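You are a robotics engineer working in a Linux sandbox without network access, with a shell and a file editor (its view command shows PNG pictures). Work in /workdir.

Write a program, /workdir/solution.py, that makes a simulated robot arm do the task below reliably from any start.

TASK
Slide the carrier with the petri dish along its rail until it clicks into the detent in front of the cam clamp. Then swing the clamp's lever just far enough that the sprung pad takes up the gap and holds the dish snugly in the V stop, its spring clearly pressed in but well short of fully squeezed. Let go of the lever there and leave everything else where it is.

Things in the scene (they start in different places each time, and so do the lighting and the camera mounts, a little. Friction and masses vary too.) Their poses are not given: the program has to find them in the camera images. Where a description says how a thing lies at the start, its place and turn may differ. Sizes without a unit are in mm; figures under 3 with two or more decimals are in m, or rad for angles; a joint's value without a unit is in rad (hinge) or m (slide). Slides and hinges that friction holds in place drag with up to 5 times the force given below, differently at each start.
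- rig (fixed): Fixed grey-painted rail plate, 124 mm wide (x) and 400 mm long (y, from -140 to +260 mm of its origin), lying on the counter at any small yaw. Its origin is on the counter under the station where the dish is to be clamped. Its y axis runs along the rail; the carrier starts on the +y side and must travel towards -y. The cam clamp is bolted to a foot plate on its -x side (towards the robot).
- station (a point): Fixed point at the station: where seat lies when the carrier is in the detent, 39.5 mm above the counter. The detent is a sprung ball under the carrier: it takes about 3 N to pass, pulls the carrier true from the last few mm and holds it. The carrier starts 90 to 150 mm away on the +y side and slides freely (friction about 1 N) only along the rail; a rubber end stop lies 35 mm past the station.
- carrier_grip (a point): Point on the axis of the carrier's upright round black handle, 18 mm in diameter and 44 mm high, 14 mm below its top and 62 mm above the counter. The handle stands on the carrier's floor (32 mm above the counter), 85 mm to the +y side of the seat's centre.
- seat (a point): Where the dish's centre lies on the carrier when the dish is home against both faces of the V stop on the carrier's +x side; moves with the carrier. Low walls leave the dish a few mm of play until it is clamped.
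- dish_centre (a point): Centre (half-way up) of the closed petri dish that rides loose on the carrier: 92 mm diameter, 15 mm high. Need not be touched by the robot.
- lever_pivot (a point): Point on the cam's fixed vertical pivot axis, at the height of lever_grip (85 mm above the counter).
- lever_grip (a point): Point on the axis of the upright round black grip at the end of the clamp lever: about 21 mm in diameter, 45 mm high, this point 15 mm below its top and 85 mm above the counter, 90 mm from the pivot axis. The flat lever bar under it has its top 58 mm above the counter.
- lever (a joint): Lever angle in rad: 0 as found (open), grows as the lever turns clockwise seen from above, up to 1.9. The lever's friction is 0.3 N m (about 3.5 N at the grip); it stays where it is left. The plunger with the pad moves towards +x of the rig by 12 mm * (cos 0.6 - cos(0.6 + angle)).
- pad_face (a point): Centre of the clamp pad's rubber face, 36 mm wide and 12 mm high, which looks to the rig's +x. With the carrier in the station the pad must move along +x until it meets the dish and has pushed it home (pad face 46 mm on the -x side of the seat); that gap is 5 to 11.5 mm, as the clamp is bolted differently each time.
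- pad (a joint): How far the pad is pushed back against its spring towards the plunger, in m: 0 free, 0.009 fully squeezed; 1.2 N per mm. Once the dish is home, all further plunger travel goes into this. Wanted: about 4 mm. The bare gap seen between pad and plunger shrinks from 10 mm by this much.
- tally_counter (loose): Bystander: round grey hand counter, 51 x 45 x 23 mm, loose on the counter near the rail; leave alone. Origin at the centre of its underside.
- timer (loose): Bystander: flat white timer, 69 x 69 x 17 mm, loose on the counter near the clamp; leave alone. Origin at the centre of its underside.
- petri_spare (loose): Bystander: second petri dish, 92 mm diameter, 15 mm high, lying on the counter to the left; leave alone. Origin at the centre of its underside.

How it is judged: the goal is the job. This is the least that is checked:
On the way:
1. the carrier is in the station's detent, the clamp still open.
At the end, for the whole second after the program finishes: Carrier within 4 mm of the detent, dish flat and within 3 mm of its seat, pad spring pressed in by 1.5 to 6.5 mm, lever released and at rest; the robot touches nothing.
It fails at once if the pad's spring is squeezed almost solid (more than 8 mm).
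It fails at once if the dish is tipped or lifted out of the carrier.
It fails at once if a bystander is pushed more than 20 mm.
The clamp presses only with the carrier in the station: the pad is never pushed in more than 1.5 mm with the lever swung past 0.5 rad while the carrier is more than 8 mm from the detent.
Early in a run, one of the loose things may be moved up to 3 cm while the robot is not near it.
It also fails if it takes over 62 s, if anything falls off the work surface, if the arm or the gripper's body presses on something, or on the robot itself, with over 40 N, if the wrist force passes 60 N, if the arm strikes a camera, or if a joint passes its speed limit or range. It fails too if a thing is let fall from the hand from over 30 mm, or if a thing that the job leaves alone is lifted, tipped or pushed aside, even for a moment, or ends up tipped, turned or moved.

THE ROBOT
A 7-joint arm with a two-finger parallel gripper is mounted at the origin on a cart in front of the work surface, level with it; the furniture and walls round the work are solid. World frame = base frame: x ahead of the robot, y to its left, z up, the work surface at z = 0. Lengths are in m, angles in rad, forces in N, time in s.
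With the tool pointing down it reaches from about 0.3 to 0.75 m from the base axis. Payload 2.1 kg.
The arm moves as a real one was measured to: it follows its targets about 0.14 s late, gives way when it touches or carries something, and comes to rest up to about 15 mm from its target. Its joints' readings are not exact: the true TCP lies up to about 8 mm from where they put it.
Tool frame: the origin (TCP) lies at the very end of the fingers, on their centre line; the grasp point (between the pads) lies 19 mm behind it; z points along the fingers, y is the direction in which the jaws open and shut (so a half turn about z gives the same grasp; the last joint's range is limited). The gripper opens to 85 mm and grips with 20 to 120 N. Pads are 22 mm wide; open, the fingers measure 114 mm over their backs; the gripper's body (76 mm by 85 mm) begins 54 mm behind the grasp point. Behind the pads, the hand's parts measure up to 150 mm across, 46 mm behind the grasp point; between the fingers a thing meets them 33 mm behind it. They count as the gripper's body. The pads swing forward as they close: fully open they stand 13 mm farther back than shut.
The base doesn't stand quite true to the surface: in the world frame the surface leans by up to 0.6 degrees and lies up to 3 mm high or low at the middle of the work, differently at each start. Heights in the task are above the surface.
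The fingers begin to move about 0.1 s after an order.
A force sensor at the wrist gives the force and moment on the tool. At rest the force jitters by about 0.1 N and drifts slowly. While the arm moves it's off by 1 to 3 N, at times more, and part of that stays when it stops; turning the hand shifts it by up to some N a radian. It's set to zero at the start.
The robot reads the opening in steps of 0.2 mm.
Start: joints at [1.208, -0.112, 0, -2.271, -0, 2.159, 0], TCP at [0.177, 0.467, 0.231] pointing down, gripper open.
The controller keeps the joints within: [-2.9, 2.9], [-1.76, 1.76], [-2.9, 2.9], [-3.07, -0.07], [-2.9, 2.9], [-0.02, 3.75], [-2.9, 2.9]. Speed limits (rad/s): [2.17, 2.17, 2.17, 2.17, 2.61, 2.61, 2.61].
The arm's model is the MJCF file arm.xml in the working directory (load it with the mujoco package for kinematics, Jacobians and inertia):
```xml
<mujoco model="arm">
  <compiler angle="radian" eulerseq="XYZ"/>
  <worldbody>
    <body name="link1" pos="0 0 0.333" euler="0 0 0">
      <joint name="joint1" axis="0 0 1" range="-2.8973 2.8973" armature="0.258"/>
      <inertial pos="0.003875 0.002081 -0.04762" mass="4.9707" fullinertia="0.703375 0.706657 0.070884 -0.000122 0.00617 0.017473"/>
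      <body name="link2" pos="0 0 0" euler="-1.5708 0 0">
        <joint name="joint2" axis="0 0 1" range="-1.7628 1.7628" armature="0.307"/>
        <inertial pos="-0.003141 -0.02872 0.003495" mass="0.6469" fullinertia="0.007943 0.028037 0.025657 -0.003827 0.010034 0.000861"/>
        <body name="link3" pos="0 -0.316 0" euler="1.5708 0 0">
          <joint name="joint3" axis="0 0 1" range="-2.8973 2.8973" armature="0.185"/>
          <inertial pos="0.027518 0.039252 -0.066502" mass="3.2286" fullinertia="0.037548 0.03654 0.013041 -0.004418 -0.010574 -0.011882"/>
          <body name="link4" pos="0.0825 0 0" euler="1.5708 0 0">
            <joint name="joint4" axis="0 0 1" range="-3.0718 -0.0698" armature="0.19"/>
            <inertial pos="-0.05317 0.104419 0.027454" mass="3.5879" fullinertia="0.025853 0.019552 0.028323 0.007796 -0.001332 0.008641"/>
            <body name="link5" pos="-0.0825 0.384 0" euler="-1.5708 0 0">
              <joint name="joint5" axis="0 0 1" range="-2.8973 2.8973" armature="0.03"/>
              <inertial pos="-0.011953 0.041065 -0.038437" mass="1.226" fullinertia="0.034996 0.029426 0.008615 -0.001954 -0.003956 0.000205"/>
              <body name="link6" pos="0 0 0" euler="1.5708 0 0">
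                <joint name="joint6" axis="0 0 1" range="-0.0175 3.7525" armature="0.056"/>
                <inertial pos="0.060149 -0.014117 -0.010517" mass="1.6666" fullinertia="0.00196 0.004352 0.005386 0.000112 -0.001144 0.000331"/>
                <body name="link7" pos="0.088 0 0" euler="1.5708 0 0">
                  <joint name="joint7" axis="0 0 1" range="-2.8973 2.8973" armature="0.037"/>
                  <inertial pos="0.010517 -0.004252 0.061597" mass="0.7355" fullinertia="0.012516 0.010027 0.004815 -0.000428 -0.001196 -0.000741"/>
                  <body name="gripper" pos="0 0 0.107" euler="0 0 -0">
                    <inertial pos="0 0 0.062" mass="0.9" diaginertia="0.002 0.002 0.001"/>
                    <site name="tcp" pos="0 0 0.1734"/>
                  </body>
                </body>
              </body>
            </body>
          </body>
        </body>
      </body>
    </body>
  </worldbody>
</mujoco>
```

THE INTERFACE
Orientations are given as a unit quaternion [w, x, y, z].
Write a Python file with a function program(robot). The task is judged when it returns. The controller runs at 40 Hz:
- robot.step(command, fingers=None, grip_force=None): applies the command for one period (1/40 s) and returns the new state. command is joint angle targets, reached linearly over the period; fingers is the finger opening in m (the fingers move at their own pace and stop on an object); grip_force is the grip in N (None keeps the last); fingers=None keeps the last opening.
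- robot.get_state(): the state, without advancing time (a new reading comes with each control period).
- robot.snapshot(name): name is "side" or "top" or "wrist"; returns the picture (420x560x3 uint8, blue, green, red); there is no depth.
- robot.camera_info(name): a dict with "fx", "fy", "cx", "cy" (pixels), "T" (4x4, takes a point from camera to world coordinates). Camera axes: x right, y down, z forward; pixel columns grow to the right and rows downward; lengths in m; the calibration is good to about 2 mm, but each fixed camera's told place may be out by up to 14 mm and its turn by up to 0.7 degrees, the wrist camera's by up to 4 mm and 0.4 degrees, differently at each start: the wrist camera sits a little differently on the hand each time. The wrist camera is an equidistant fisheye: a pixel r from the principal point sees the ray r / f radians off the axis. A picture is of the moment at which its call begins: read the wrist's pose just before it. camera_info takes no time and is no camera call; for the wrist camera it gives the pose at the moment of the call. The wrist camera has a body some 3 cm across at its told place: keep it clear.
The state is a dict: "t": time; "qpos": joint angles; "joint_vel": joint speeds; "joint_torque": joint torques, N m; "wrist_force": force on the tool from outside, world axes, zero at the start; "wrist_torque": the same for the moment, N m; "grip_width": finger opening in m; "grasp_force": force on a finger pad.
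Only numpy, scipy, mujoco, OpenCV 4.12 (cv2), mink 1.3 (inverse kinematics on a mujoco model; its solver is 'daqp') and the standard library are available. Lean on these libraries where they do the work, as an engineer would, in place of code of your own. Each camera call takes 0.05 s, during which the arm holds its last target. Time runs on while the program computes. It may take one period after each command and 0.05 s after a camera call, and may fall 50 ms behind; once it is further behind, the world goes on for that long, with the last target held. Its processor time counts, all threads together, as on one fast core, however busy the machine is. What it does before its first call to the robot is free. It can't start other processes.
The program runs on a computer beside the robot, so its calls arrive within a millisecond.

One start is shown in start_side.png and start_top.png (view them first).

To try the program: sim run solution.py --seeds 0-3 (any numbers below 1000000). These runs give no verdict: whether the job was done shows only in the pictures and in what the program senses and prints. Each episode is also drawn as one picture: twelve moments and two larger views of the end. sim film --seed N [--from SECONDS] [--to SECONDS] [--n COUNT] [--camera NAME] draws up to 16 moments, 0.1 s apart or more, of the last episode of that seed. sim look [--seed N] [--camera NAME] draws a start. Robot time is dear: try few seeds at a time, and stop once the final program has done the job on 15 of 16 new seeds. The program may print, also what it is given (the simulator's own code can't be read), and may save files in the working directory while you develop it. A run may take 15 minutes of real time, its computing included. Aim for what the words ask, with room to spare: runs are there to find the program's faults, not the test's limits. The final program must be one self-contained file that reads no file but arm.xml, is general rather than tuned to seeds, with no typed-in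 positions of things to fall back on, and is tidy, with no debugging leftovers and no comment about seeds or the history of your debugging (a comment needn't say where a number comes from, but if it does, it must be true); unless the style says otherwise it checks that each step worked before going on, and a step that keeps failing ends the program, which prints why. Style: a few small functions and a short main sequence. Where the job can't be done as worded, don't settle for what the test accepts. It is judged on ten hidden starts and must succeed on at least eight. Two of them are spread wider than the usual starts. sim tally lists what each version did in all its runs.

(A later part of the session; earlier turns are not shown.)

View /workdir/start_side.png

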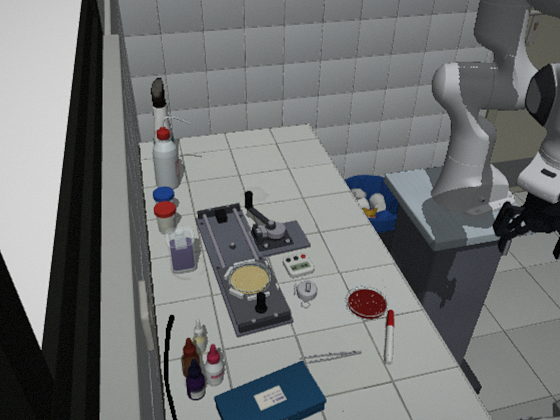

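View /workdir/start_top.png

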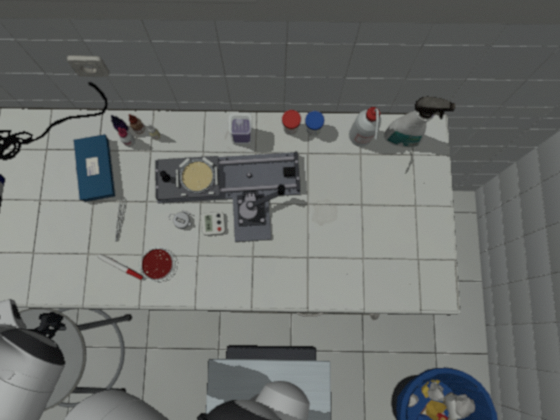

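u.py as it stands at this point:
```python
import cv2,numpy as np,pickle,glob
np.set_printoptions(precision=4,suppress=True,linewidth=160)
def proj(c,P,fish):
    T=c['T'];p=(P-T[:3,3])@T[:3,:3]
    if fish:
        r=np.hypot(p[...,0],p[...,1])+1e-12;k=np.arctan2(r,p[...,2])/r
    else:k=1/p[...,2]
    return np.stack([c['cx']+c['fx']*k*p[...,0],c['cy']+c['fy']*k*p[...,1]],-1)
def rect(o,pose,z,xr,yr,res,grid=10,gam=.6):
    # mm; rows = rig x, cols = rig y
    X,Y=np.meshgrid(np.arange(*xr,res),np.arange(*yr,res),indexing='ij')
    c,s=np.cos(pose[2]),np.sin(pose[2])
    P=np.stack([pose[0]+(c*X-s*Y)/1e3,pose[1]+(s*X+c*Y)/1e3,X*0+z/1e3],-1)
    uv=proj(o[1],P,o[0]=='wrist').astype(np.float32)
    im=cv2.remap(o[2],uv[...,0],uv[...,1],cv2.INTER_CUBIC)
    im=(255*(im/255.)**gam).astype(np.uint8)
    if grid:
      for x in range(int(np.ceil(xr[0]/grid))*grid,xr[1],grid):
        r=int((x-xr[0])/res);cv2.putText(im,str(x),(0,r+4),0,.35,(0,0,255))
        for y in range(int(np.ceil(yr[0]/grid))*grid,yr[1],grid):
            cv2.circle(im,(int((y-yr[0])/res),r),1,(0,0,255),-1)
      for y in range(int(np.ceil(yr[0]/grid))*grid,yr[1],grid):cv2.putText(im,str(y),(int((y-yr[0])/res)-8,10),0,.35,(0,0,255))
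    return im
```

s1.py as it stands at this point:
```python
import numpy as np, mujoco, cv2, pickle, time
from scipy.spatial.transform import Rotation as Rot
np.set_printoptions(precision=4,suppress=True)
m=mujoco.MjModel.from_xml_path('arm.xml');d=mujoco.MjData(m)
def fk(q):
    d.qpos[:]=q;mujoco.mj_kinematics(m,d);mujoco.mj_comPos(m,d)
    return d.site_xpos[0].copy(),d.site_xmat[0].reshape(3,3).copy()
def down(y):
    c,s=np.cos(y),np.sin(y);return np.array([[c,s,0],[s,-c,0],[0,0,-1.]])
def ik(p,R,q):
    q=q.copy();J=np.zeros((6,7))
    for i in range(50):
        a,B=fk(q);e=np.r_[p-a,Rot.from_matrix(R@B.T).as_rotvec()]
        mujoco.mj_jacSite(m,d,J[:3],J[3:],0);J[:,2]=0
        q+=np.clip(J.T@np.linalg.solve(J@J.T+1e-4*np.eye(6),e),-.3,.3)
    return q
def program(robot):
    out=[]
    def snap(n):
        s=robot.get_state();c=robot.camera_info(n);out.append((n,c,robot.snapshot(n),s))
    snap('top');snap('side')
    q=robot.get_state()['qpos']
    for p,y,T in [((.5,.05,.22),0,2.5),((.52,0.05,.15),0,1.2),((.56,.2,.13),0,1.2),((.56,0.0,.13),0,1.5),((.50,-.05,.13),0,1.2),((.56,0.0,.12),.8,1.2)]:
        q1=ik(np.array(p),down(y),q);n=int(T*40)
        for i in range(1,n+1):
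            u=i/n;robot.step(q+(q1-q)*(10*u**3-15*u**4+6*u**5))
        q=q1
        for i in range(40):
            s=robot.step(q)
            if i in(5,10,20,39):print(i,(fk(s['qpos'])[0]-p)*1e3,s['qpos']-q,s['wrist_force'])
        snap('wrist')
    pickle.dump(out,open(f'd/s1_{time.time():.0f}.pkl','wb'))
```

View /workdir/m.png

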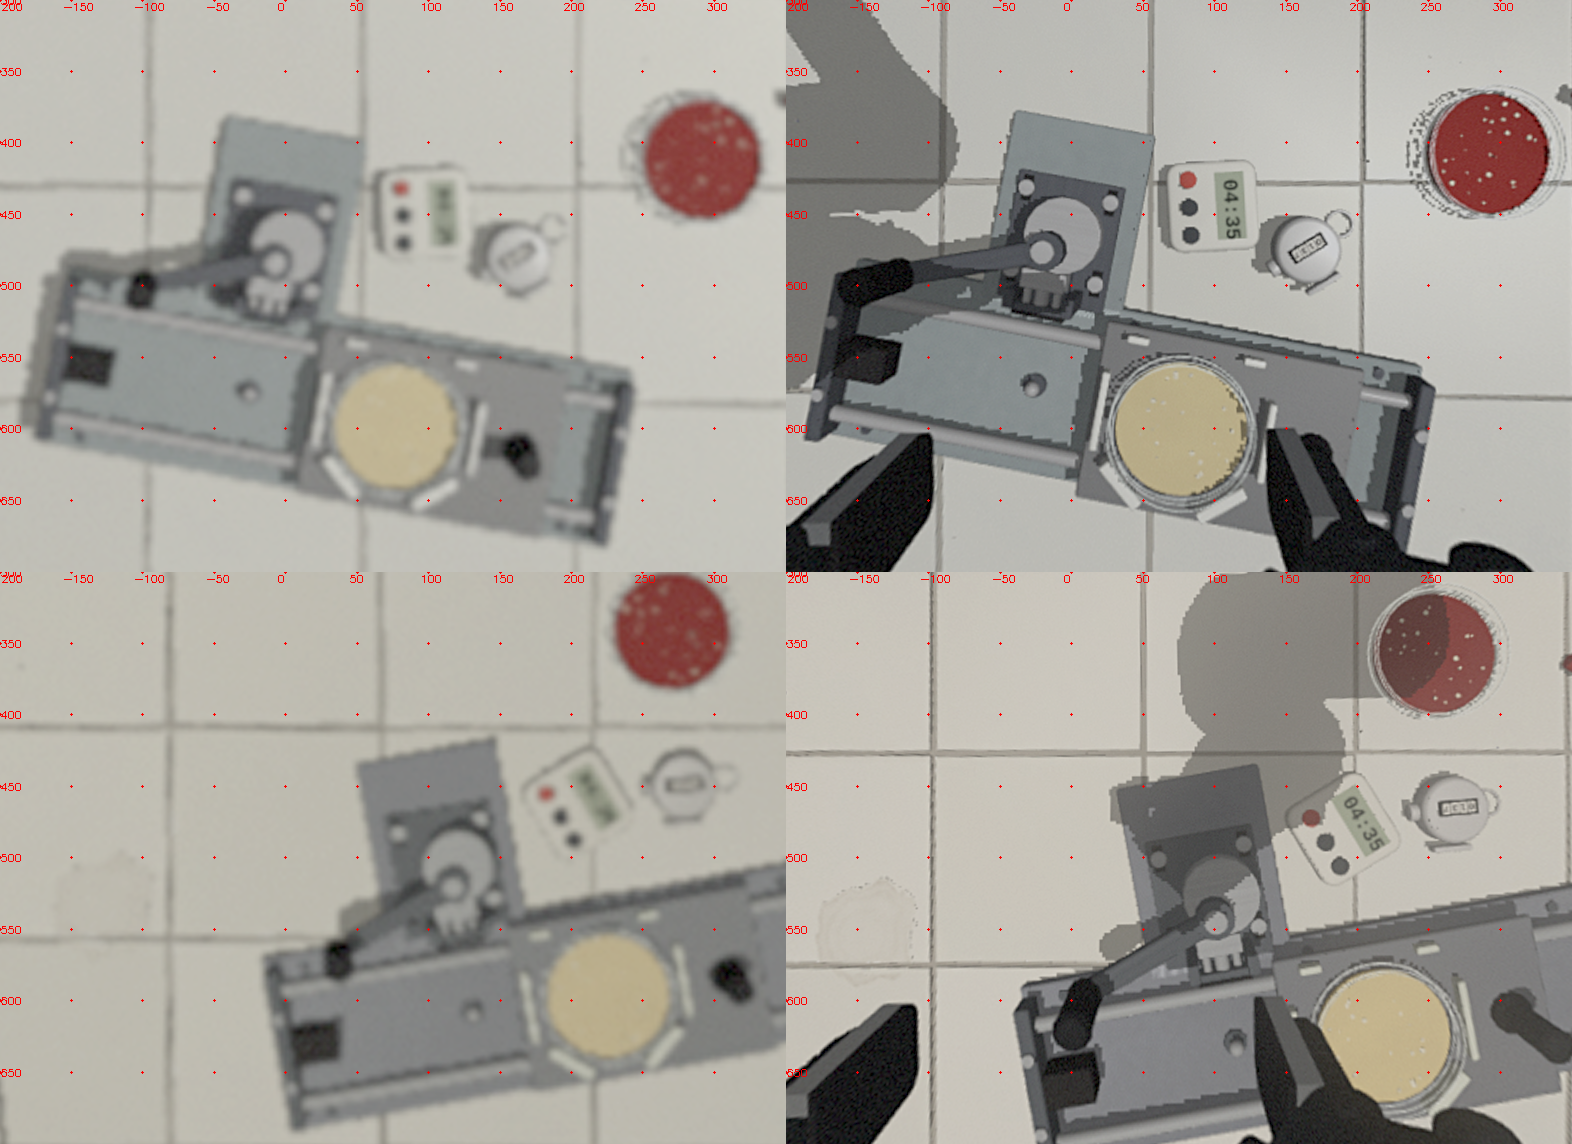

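```bash
cd /workdir; cat > coarse.py <<'E'
from u import *
OUT=np.array([(-62,-140),(62,-140),(62,260),(-62,260),(-62,50),(-190,50),(-190,-50),(-62,-50)])*1e-3
def rot2(a): return np.array([[np.cos(a),-np.sin(a)],[np.sin(a),np.cos(a)]])
def coarse(c,img):
    res=.003;x0,y0=.15,-.5
    X,Y=np.meshgrid(x0+res*np.arange(240),y0+res*np.arange(360),indexing='ij')
    uv=proj(c,np.stack([X,Y,X*0+.008],-1),False).astype(np.float32)
    g=cv2.remap(np.log(img.astype(np.float32).mean(2)+8),uv[...,0],uv[...,1],cv2.INTER_LINEAR,borderMode=cv2.BORDER_REPLICATE)
    g=cv2.GaussianBlur(g,(0,0),1)
    G=np.dstack(np.gradient(g));G/=np.linalg.norm(G,axis=2,keepdims=True)+.03
    best=[];h=(90,105)
    for yaw in np.radians(np.arange(-30,31,1.5)):
        m=np.zeros((2*h[0]+1,2*h[1]+1),np.uint8)
        cv2.fillPoly(m,[np.int32(((OUT@rot2(yaw).T)/res+h)[:,::-1]*16)],255,cv2.LINE_AA,4)
        t=-np.dstack(np.gradient(m.astype(np.float32)/255))
        _,s,_,(j,i)=cv2.minMaxLoc(cv2.matchTemplate(G,t,cv2.TM_CCORR))
        best.append((s/np.linalg.norm(t,axis=2).sum(),x0+res*(i+h[0]),y0+res*(j+h[1]),yaw))
    return np.array(max(best))
if __name__=='__main__':
  import time
  for f in sorted(glob.glob('d/s1_*')):
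    o=pickle.load(open(f,'rb'));t=time.process_time();print(coarse(*o[0][1:3]),time.process_time()-t)
  for i in range(1,7):print(coarse(o[0][1],cv2.imread(f'pics/look_{i}.png')))
E
python coarse.py
python - <<'E'
s=open('/workdir/s1.py').read()
c=open('/workdir/u.py').read()+open('/workdir/coarse.py').read().split("if __name__")[0].replace('from u import *','')
s=c+s
s=s.replace("    q=robot.get_state()['qpos']\n","    q=robot.get_state()['qpos']\n    sc,*pose=coarse(*out[0][1:3]);print(sc,pose)\n")
a=s.index("    for p,y,T in");b=s.index("        q1=ik")
s=s[:a]+"""    for p,y,T in [((.04,.06,.2),0,2.5),((.05,.16,.12),0,1.2),((.05,.06,.12),0,1.2),((.04,-0.02,.125),0,1.2),((.0,0.02,.125),0,1.2),((-.04,-.04,.125),0,1.2),((0,.06,.125),1.,1.5),((0,-.06,.125),-1.,2),((0.03,.02,.07),0,2)]:
        p=np.r_[pose[:2]+rot2(pose[2])@p[:2],p[2]];y+=pose[2]
        if p[2]<.1:p[2]=.12;y+=.3
"""+s[b:]
s=s.replace("range(40):","range(16):").replace("            if i in(5,10,20,39):print(i,(fk(s['qpos'])[0]-p)*1e3,s['qpos']-q,s['wrist_force'])\n","").replace('d/s1_{time.time():.0f}','d/s2_{pose[0]*1e3:.0f}_{pose[1]*1e3:.0f}')
open('/workdir/s2.py','w').write(s)
E
```

```text
[ 0.691   0.573  -0.029  -0.1833] 0.30803011900000005
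[0.511  0.597  0.13   0.1571] 0.19074487299999998
[0.511  0.597  0.13   0.1571]
[ 0.6642  0.534  -0.026  -0.1833]
[ 0.5657  0.597  -0.032   0.0262]
[ 0.619   0.567   0.007  -0.1309]
[ 0.598   0.555  -0.068  -0.0785]
[ 0.6378  0.585  -0.11   -0.1309]
```

```bash
cd /workdir; sim run s2.py --seeds 4-6; python -c "
from u import *
for k,f in enumerate(sorted(glob.glob('d/s2_*'))):
  print(f)
  o=pickle.load(open(f,'rb'));ims=[x[2] for x in o[2:]]
  cv2.imwrite(f'm{k}.png',np.vstack([np.hstack(ims[:3]),np.hstack(ims[3:6]),np.hstack(ims[6:9])]))
"
```

View /workdir/m0.png

View /workdir/m1.png

View /workdir/m2.png

```text
seed 4: ran (19.67 s, 0.22 s of it while the program computed)
  peaks (forces smoothed over 0.04 s; joint_speed as a share of its limit): {'wrist_N': 1.17, 'joint_speed': 0.63}
  printed:
    0.44402647018432617 [np.float64(0.597), np.float64(-0.014000000000000012), np.float64(-0.23561944901923448)]
seed 5: ran (19.66 s, 0.21 s of it while the program computed)
  peaks (forces smoothed over 0.04 s; joint_speed as a share of its limit): {'wrist_N': 1.23, 'joint_speed': 0.63}
  printed:
    0.6960006356239319 [np.float64(0.588), np.float64(-0.08000000000000002), np.float64(-0.10471975511965978)]
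seed 6: ran (19.67 s, 0.22 s of it while the program computed)
  peaks (forces smoothed over 0.04 s; joint_speed as a share of its limit): {'wrist_N': 1.3, 'joint_speed': 0.63}
  printed:
    0.3789973258972168 [np.float64(0.597), np.float64(-0.122), np.float64(-0.10471975511965978)]
seed 4 drawn, picture: /workdir/pics/film_6_4.png
seed 5 drawn, picture: /workdir/pics/film_6_5.png
seed 6 drawn, picture: /workdir/pics/film_6_6.png
3 run
d/s2_588_-80.pkl
d/s2_597_-122.pkl
d/s2_597_-14.pkl
```

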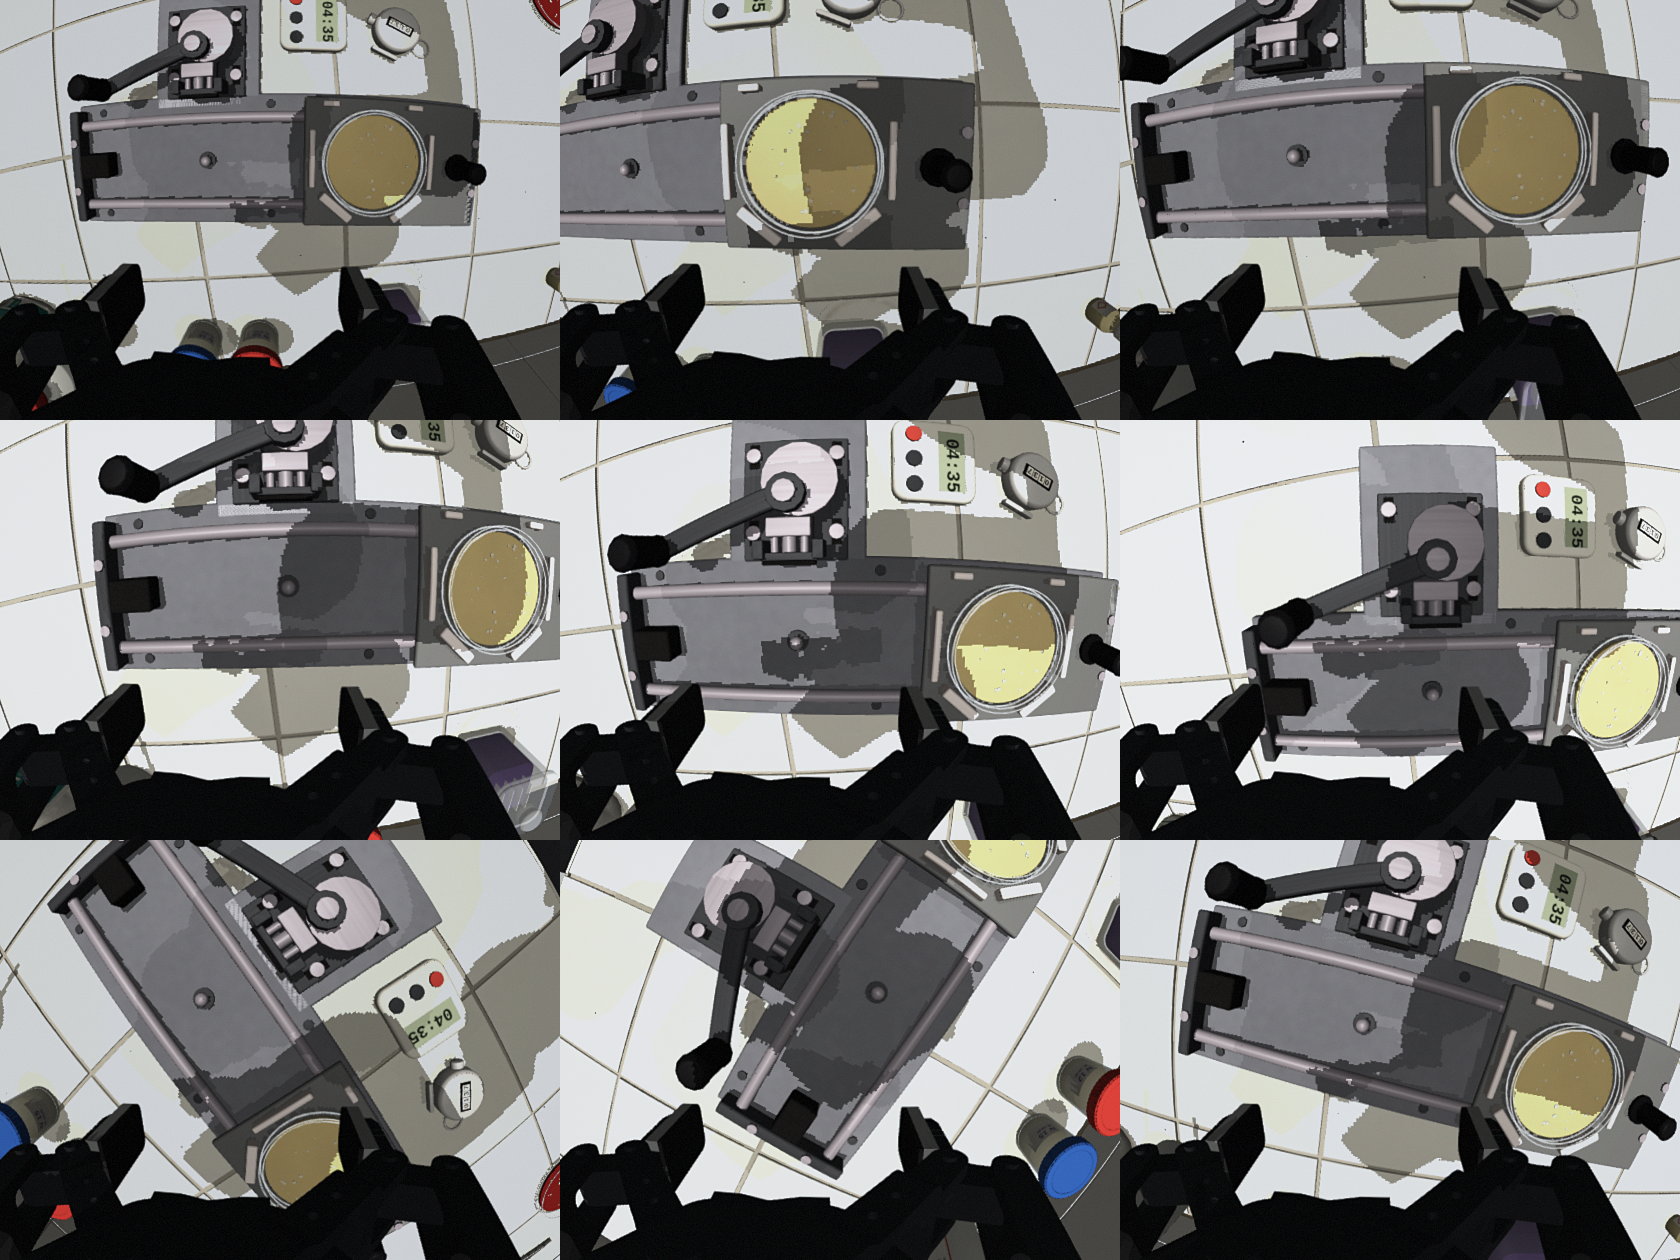

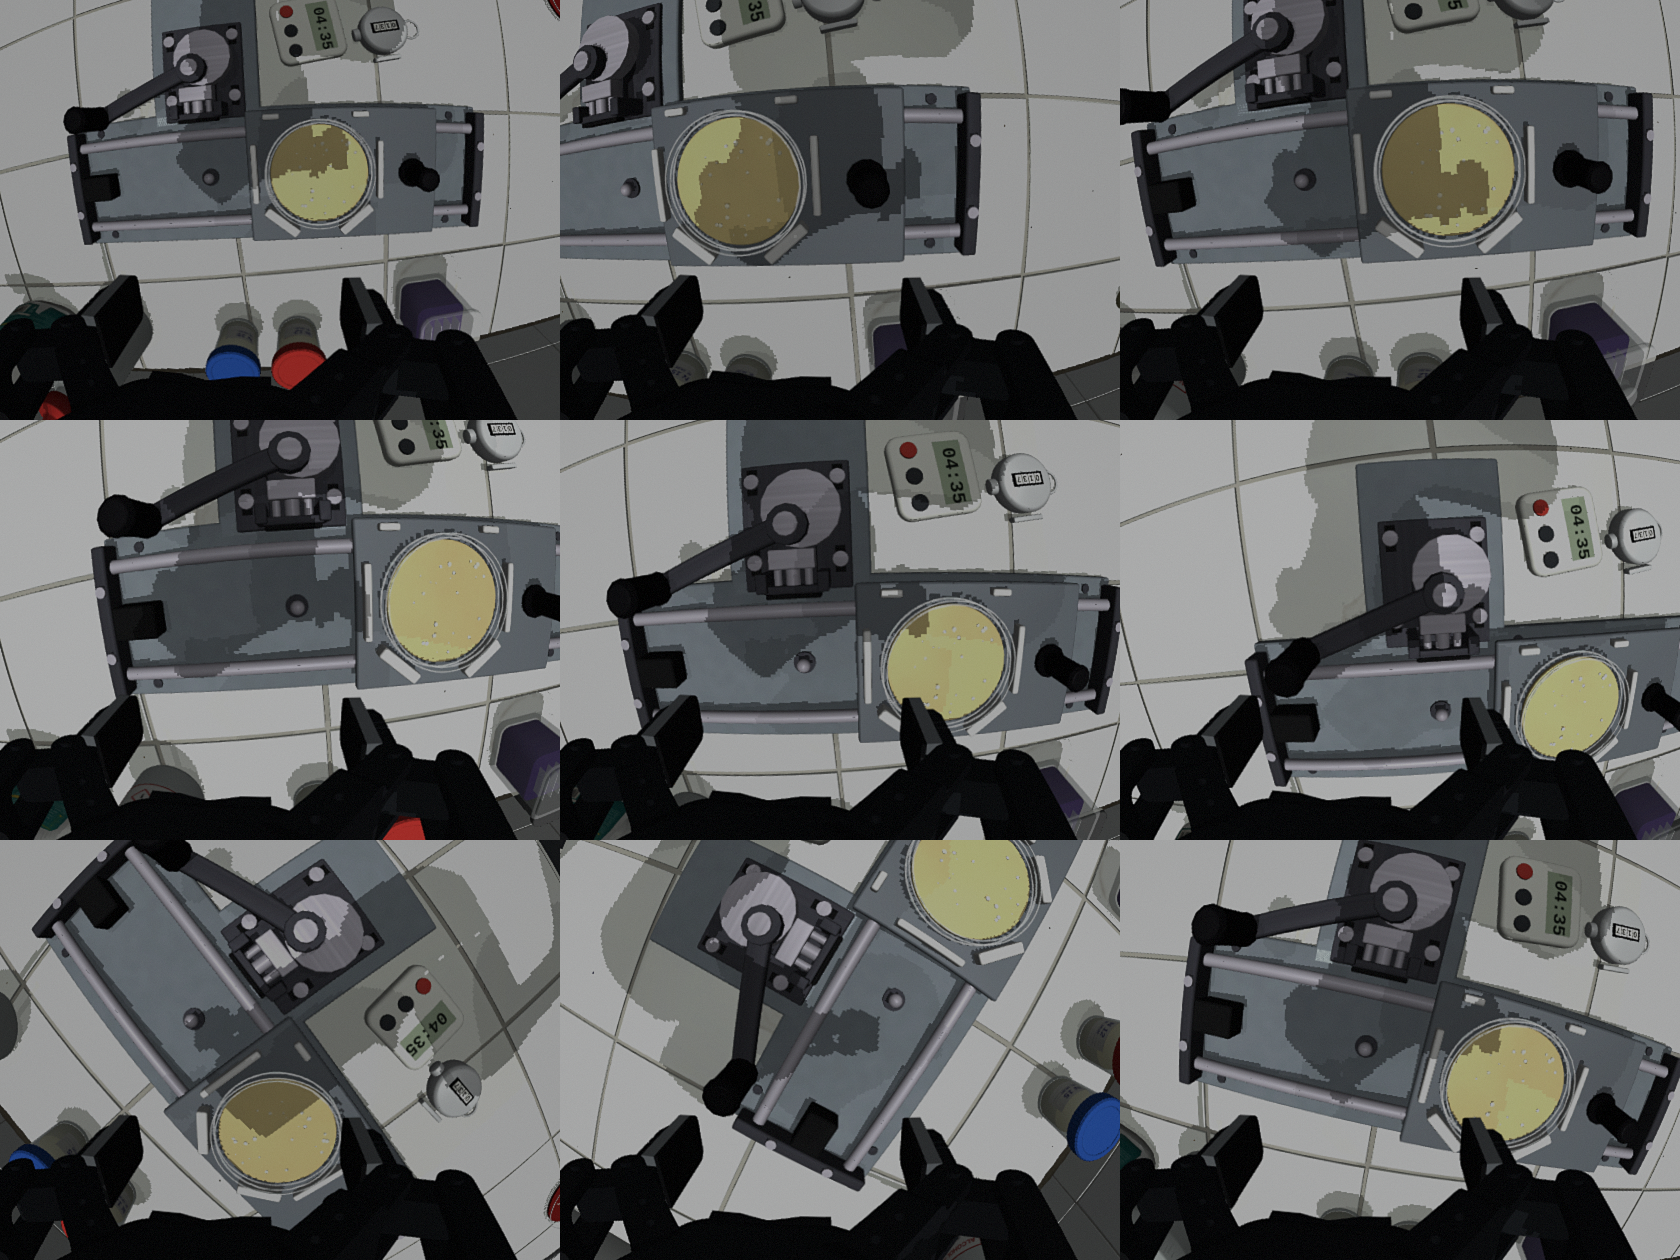

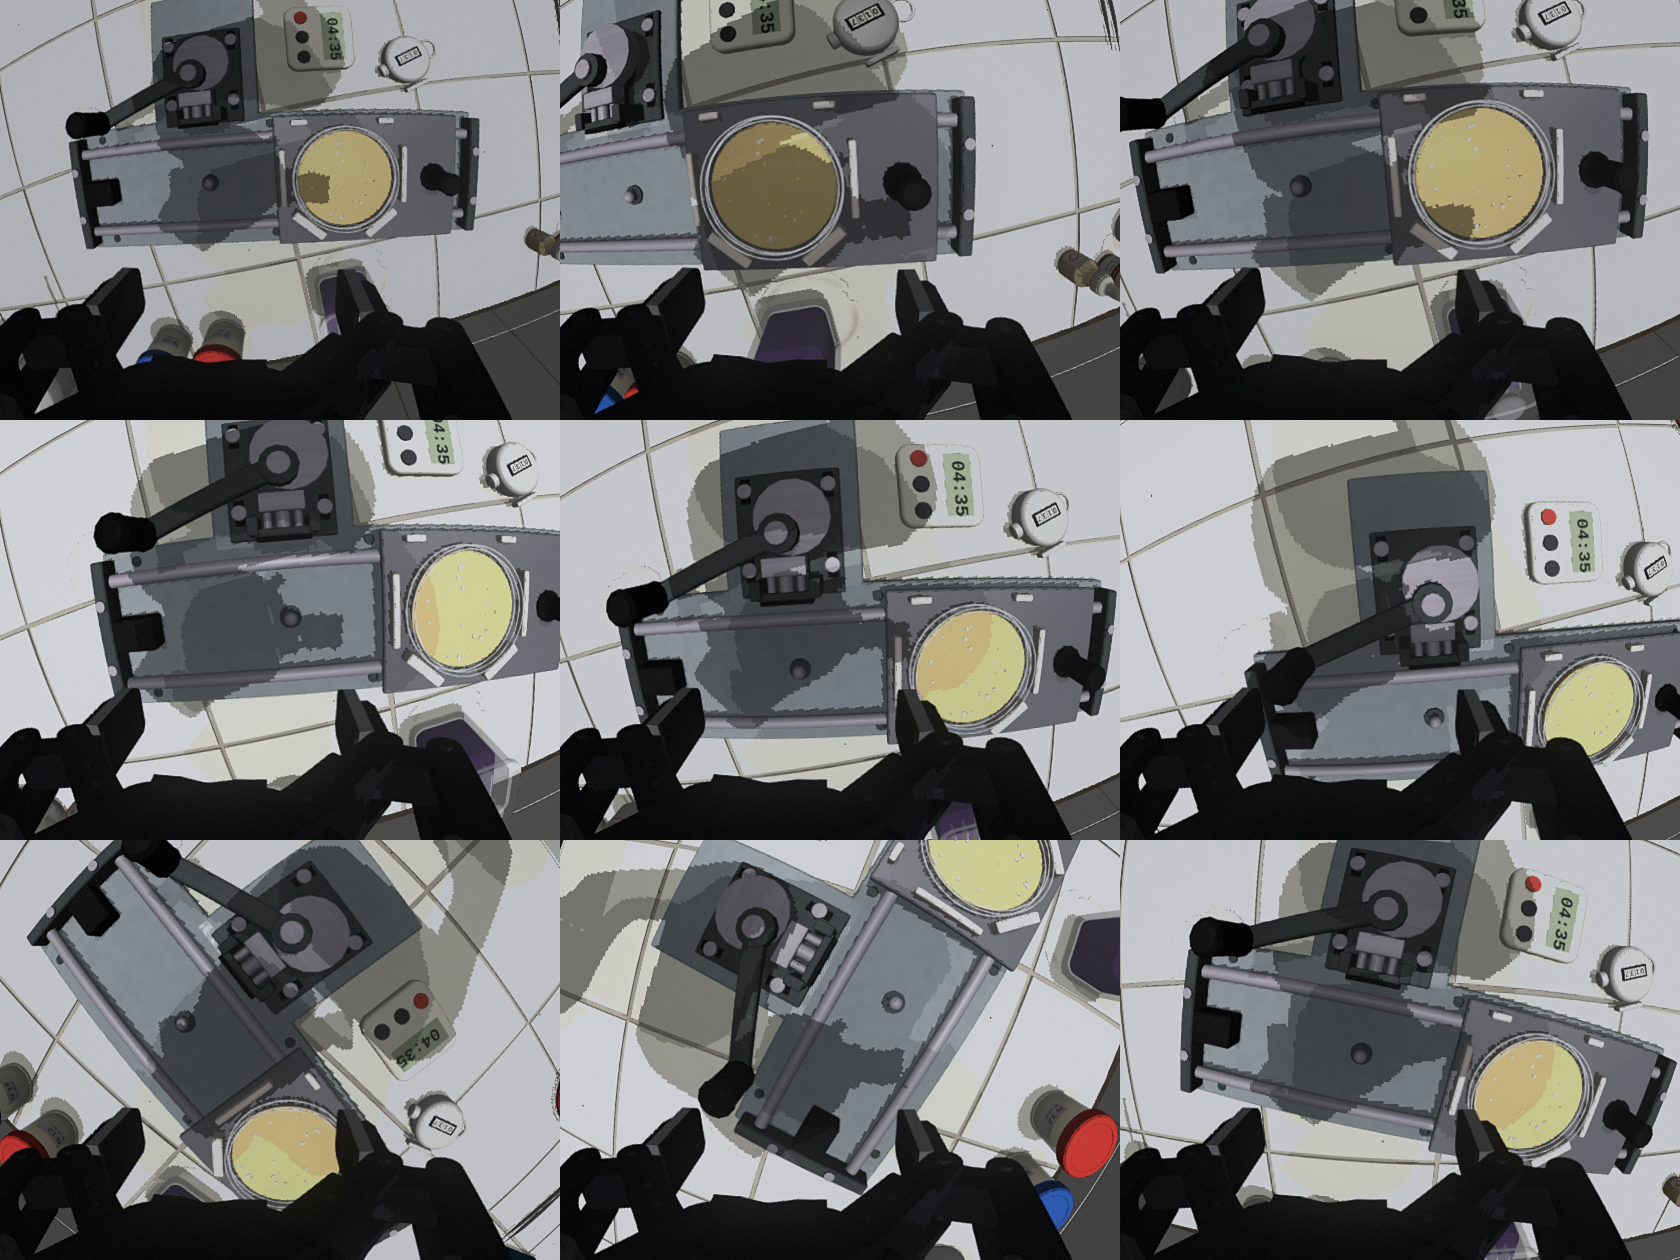

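```bash
cd /workdir; cat > t1.py <<'E'
from u import *
from scipy.optimize import least_squares
o=pickle.load(open('d/s2_588_-80.pkl','rb'))[2:]
def tri(obs):
    f=lambda P:np.concatenate([proj(o[i][1],P,True)-(u%560,v%420) for i,u,v in obs])
    r=least_squares(f,[.55,0,.03]);return r.x,np.abs(r.fun).max()
pts=dict(ball=[(0,207,160),(1,629,168),(2,1297,155),(3,288,587),(4,797,640),(5,1432,693),(6,202,998),(7,877,992),(8,1363,1025)],
cap=[(0,193,44),(1,594,34),(4,784,490),(5,1437,559),(6,326,908),(7,738,909),(8,1400,870)],
b1=[(0,74,144),(2,1136,142),(3,98,566),(4,623,616),(6,59,906),(8,1195,939)],
b2=[(0,78,189),(2,1139,198),(3,105,631),(4,632,676),(5,1253,727),(7,814,1160),(8,1186,1008)],
c1=[(0,235,74),(2,1330,40),(3,327,472),(4,836,533),(5,1475,589),(6,317,969),(8,1434,926)],
c2=[(0,236,15),(4,837,452),(5,1474,506),(6,385,925),(7,738,859)],
c3=[(0,172,21),(4,750,455),(5,1388,509),(6,336,859),(7,698,930)],
w1=[(0,331,105),(1,748,88),(2,1461,69),(3,454,515),(4,963,576),(5,1589,631),(6,344,1093),(8,1543,1004)],
w2=[(0,405,104),(1,867,84),(2,1565,71),(3,537,525),(4,1057,582),(5,1661,635),(8,1629,1041)],
s1=[(0,275,104),(2,1378,76),(3,370,513),(4,880,570),(6,312,1040),(8,1464,976)],
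s2=[(0,270,212),(2,1376,227),(3,369,653),(7,977,966)],
grip=[(0,79,87),(3,118,472),(4,626,552),(5,1272,630),(7,695,1072),(8,1223,882)])
R={k:tri(v) for k,v in pts.items()}
d=R['s2'][0]-R['s1'][0];yaw=np.arctan2(d[1],d[0]);b=R['ball'][0];print(b,yaw)
d=(R['b1'][0]+R['b2'][0])/2-b;yaw=np.arctan2(d[0],-d[1]);print(yaw)
c,s=np.cos(yaw),np.sin(yaw)
for k,(P,e) in R.items():
    D=P-b;print(k,np.round(1e3*np.array([c*D[0]+s*D[1],-s*D[0]+c*D[1],P[2]]),1),round(e,1))
pose=(b[0],b[1],yaw)
cv2.imwrite('m.png',np.hstack([rect(o[4],pose,45,(-170,-30),(-55,55),.14),rect(o[8],pose,45,(-170,-30),(-55,55),.14)]))
cv2.imwrite('m0.png',rect(o[1],pose,38,(-70,70),(70,280),.14))
cv2.imwrite('m1.png',np.vstack([rect(o[4],pose,10,(-110,70),(-160,100),.2),]))
E
python t1.py
```

View /workdir/m.png

View /workdir/m0.png

View /workdir/m1.png

```text
[ 0.596  -0.0759  0.0113] -0.12886998753953646
-0.07963121694386362
ball [ 0.   0.  11.3] 3.4
cap [-103.3    0.2   54.5] 3.9
b1 [-23.5 -93.   90.1] 49.6
b2 [  23.5 -140.6   24.1] 12.3
c1 [-79.7  29.9  19.8] 3.2
c2 [-137.9   31.1   15.1] 4.8
c3 [-136.3  -28.7   18.4] 3.5
w1 [-51.  113.3  37.9] 6.3
w2 [-50.8 184.6  45. ] 7.2
s1 [-51.8  62.6  14.8] 9.2
s2 [49.5 57.6 24. ] 3.3
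grip [-72.8 -86.4  90.5] 4.5
```

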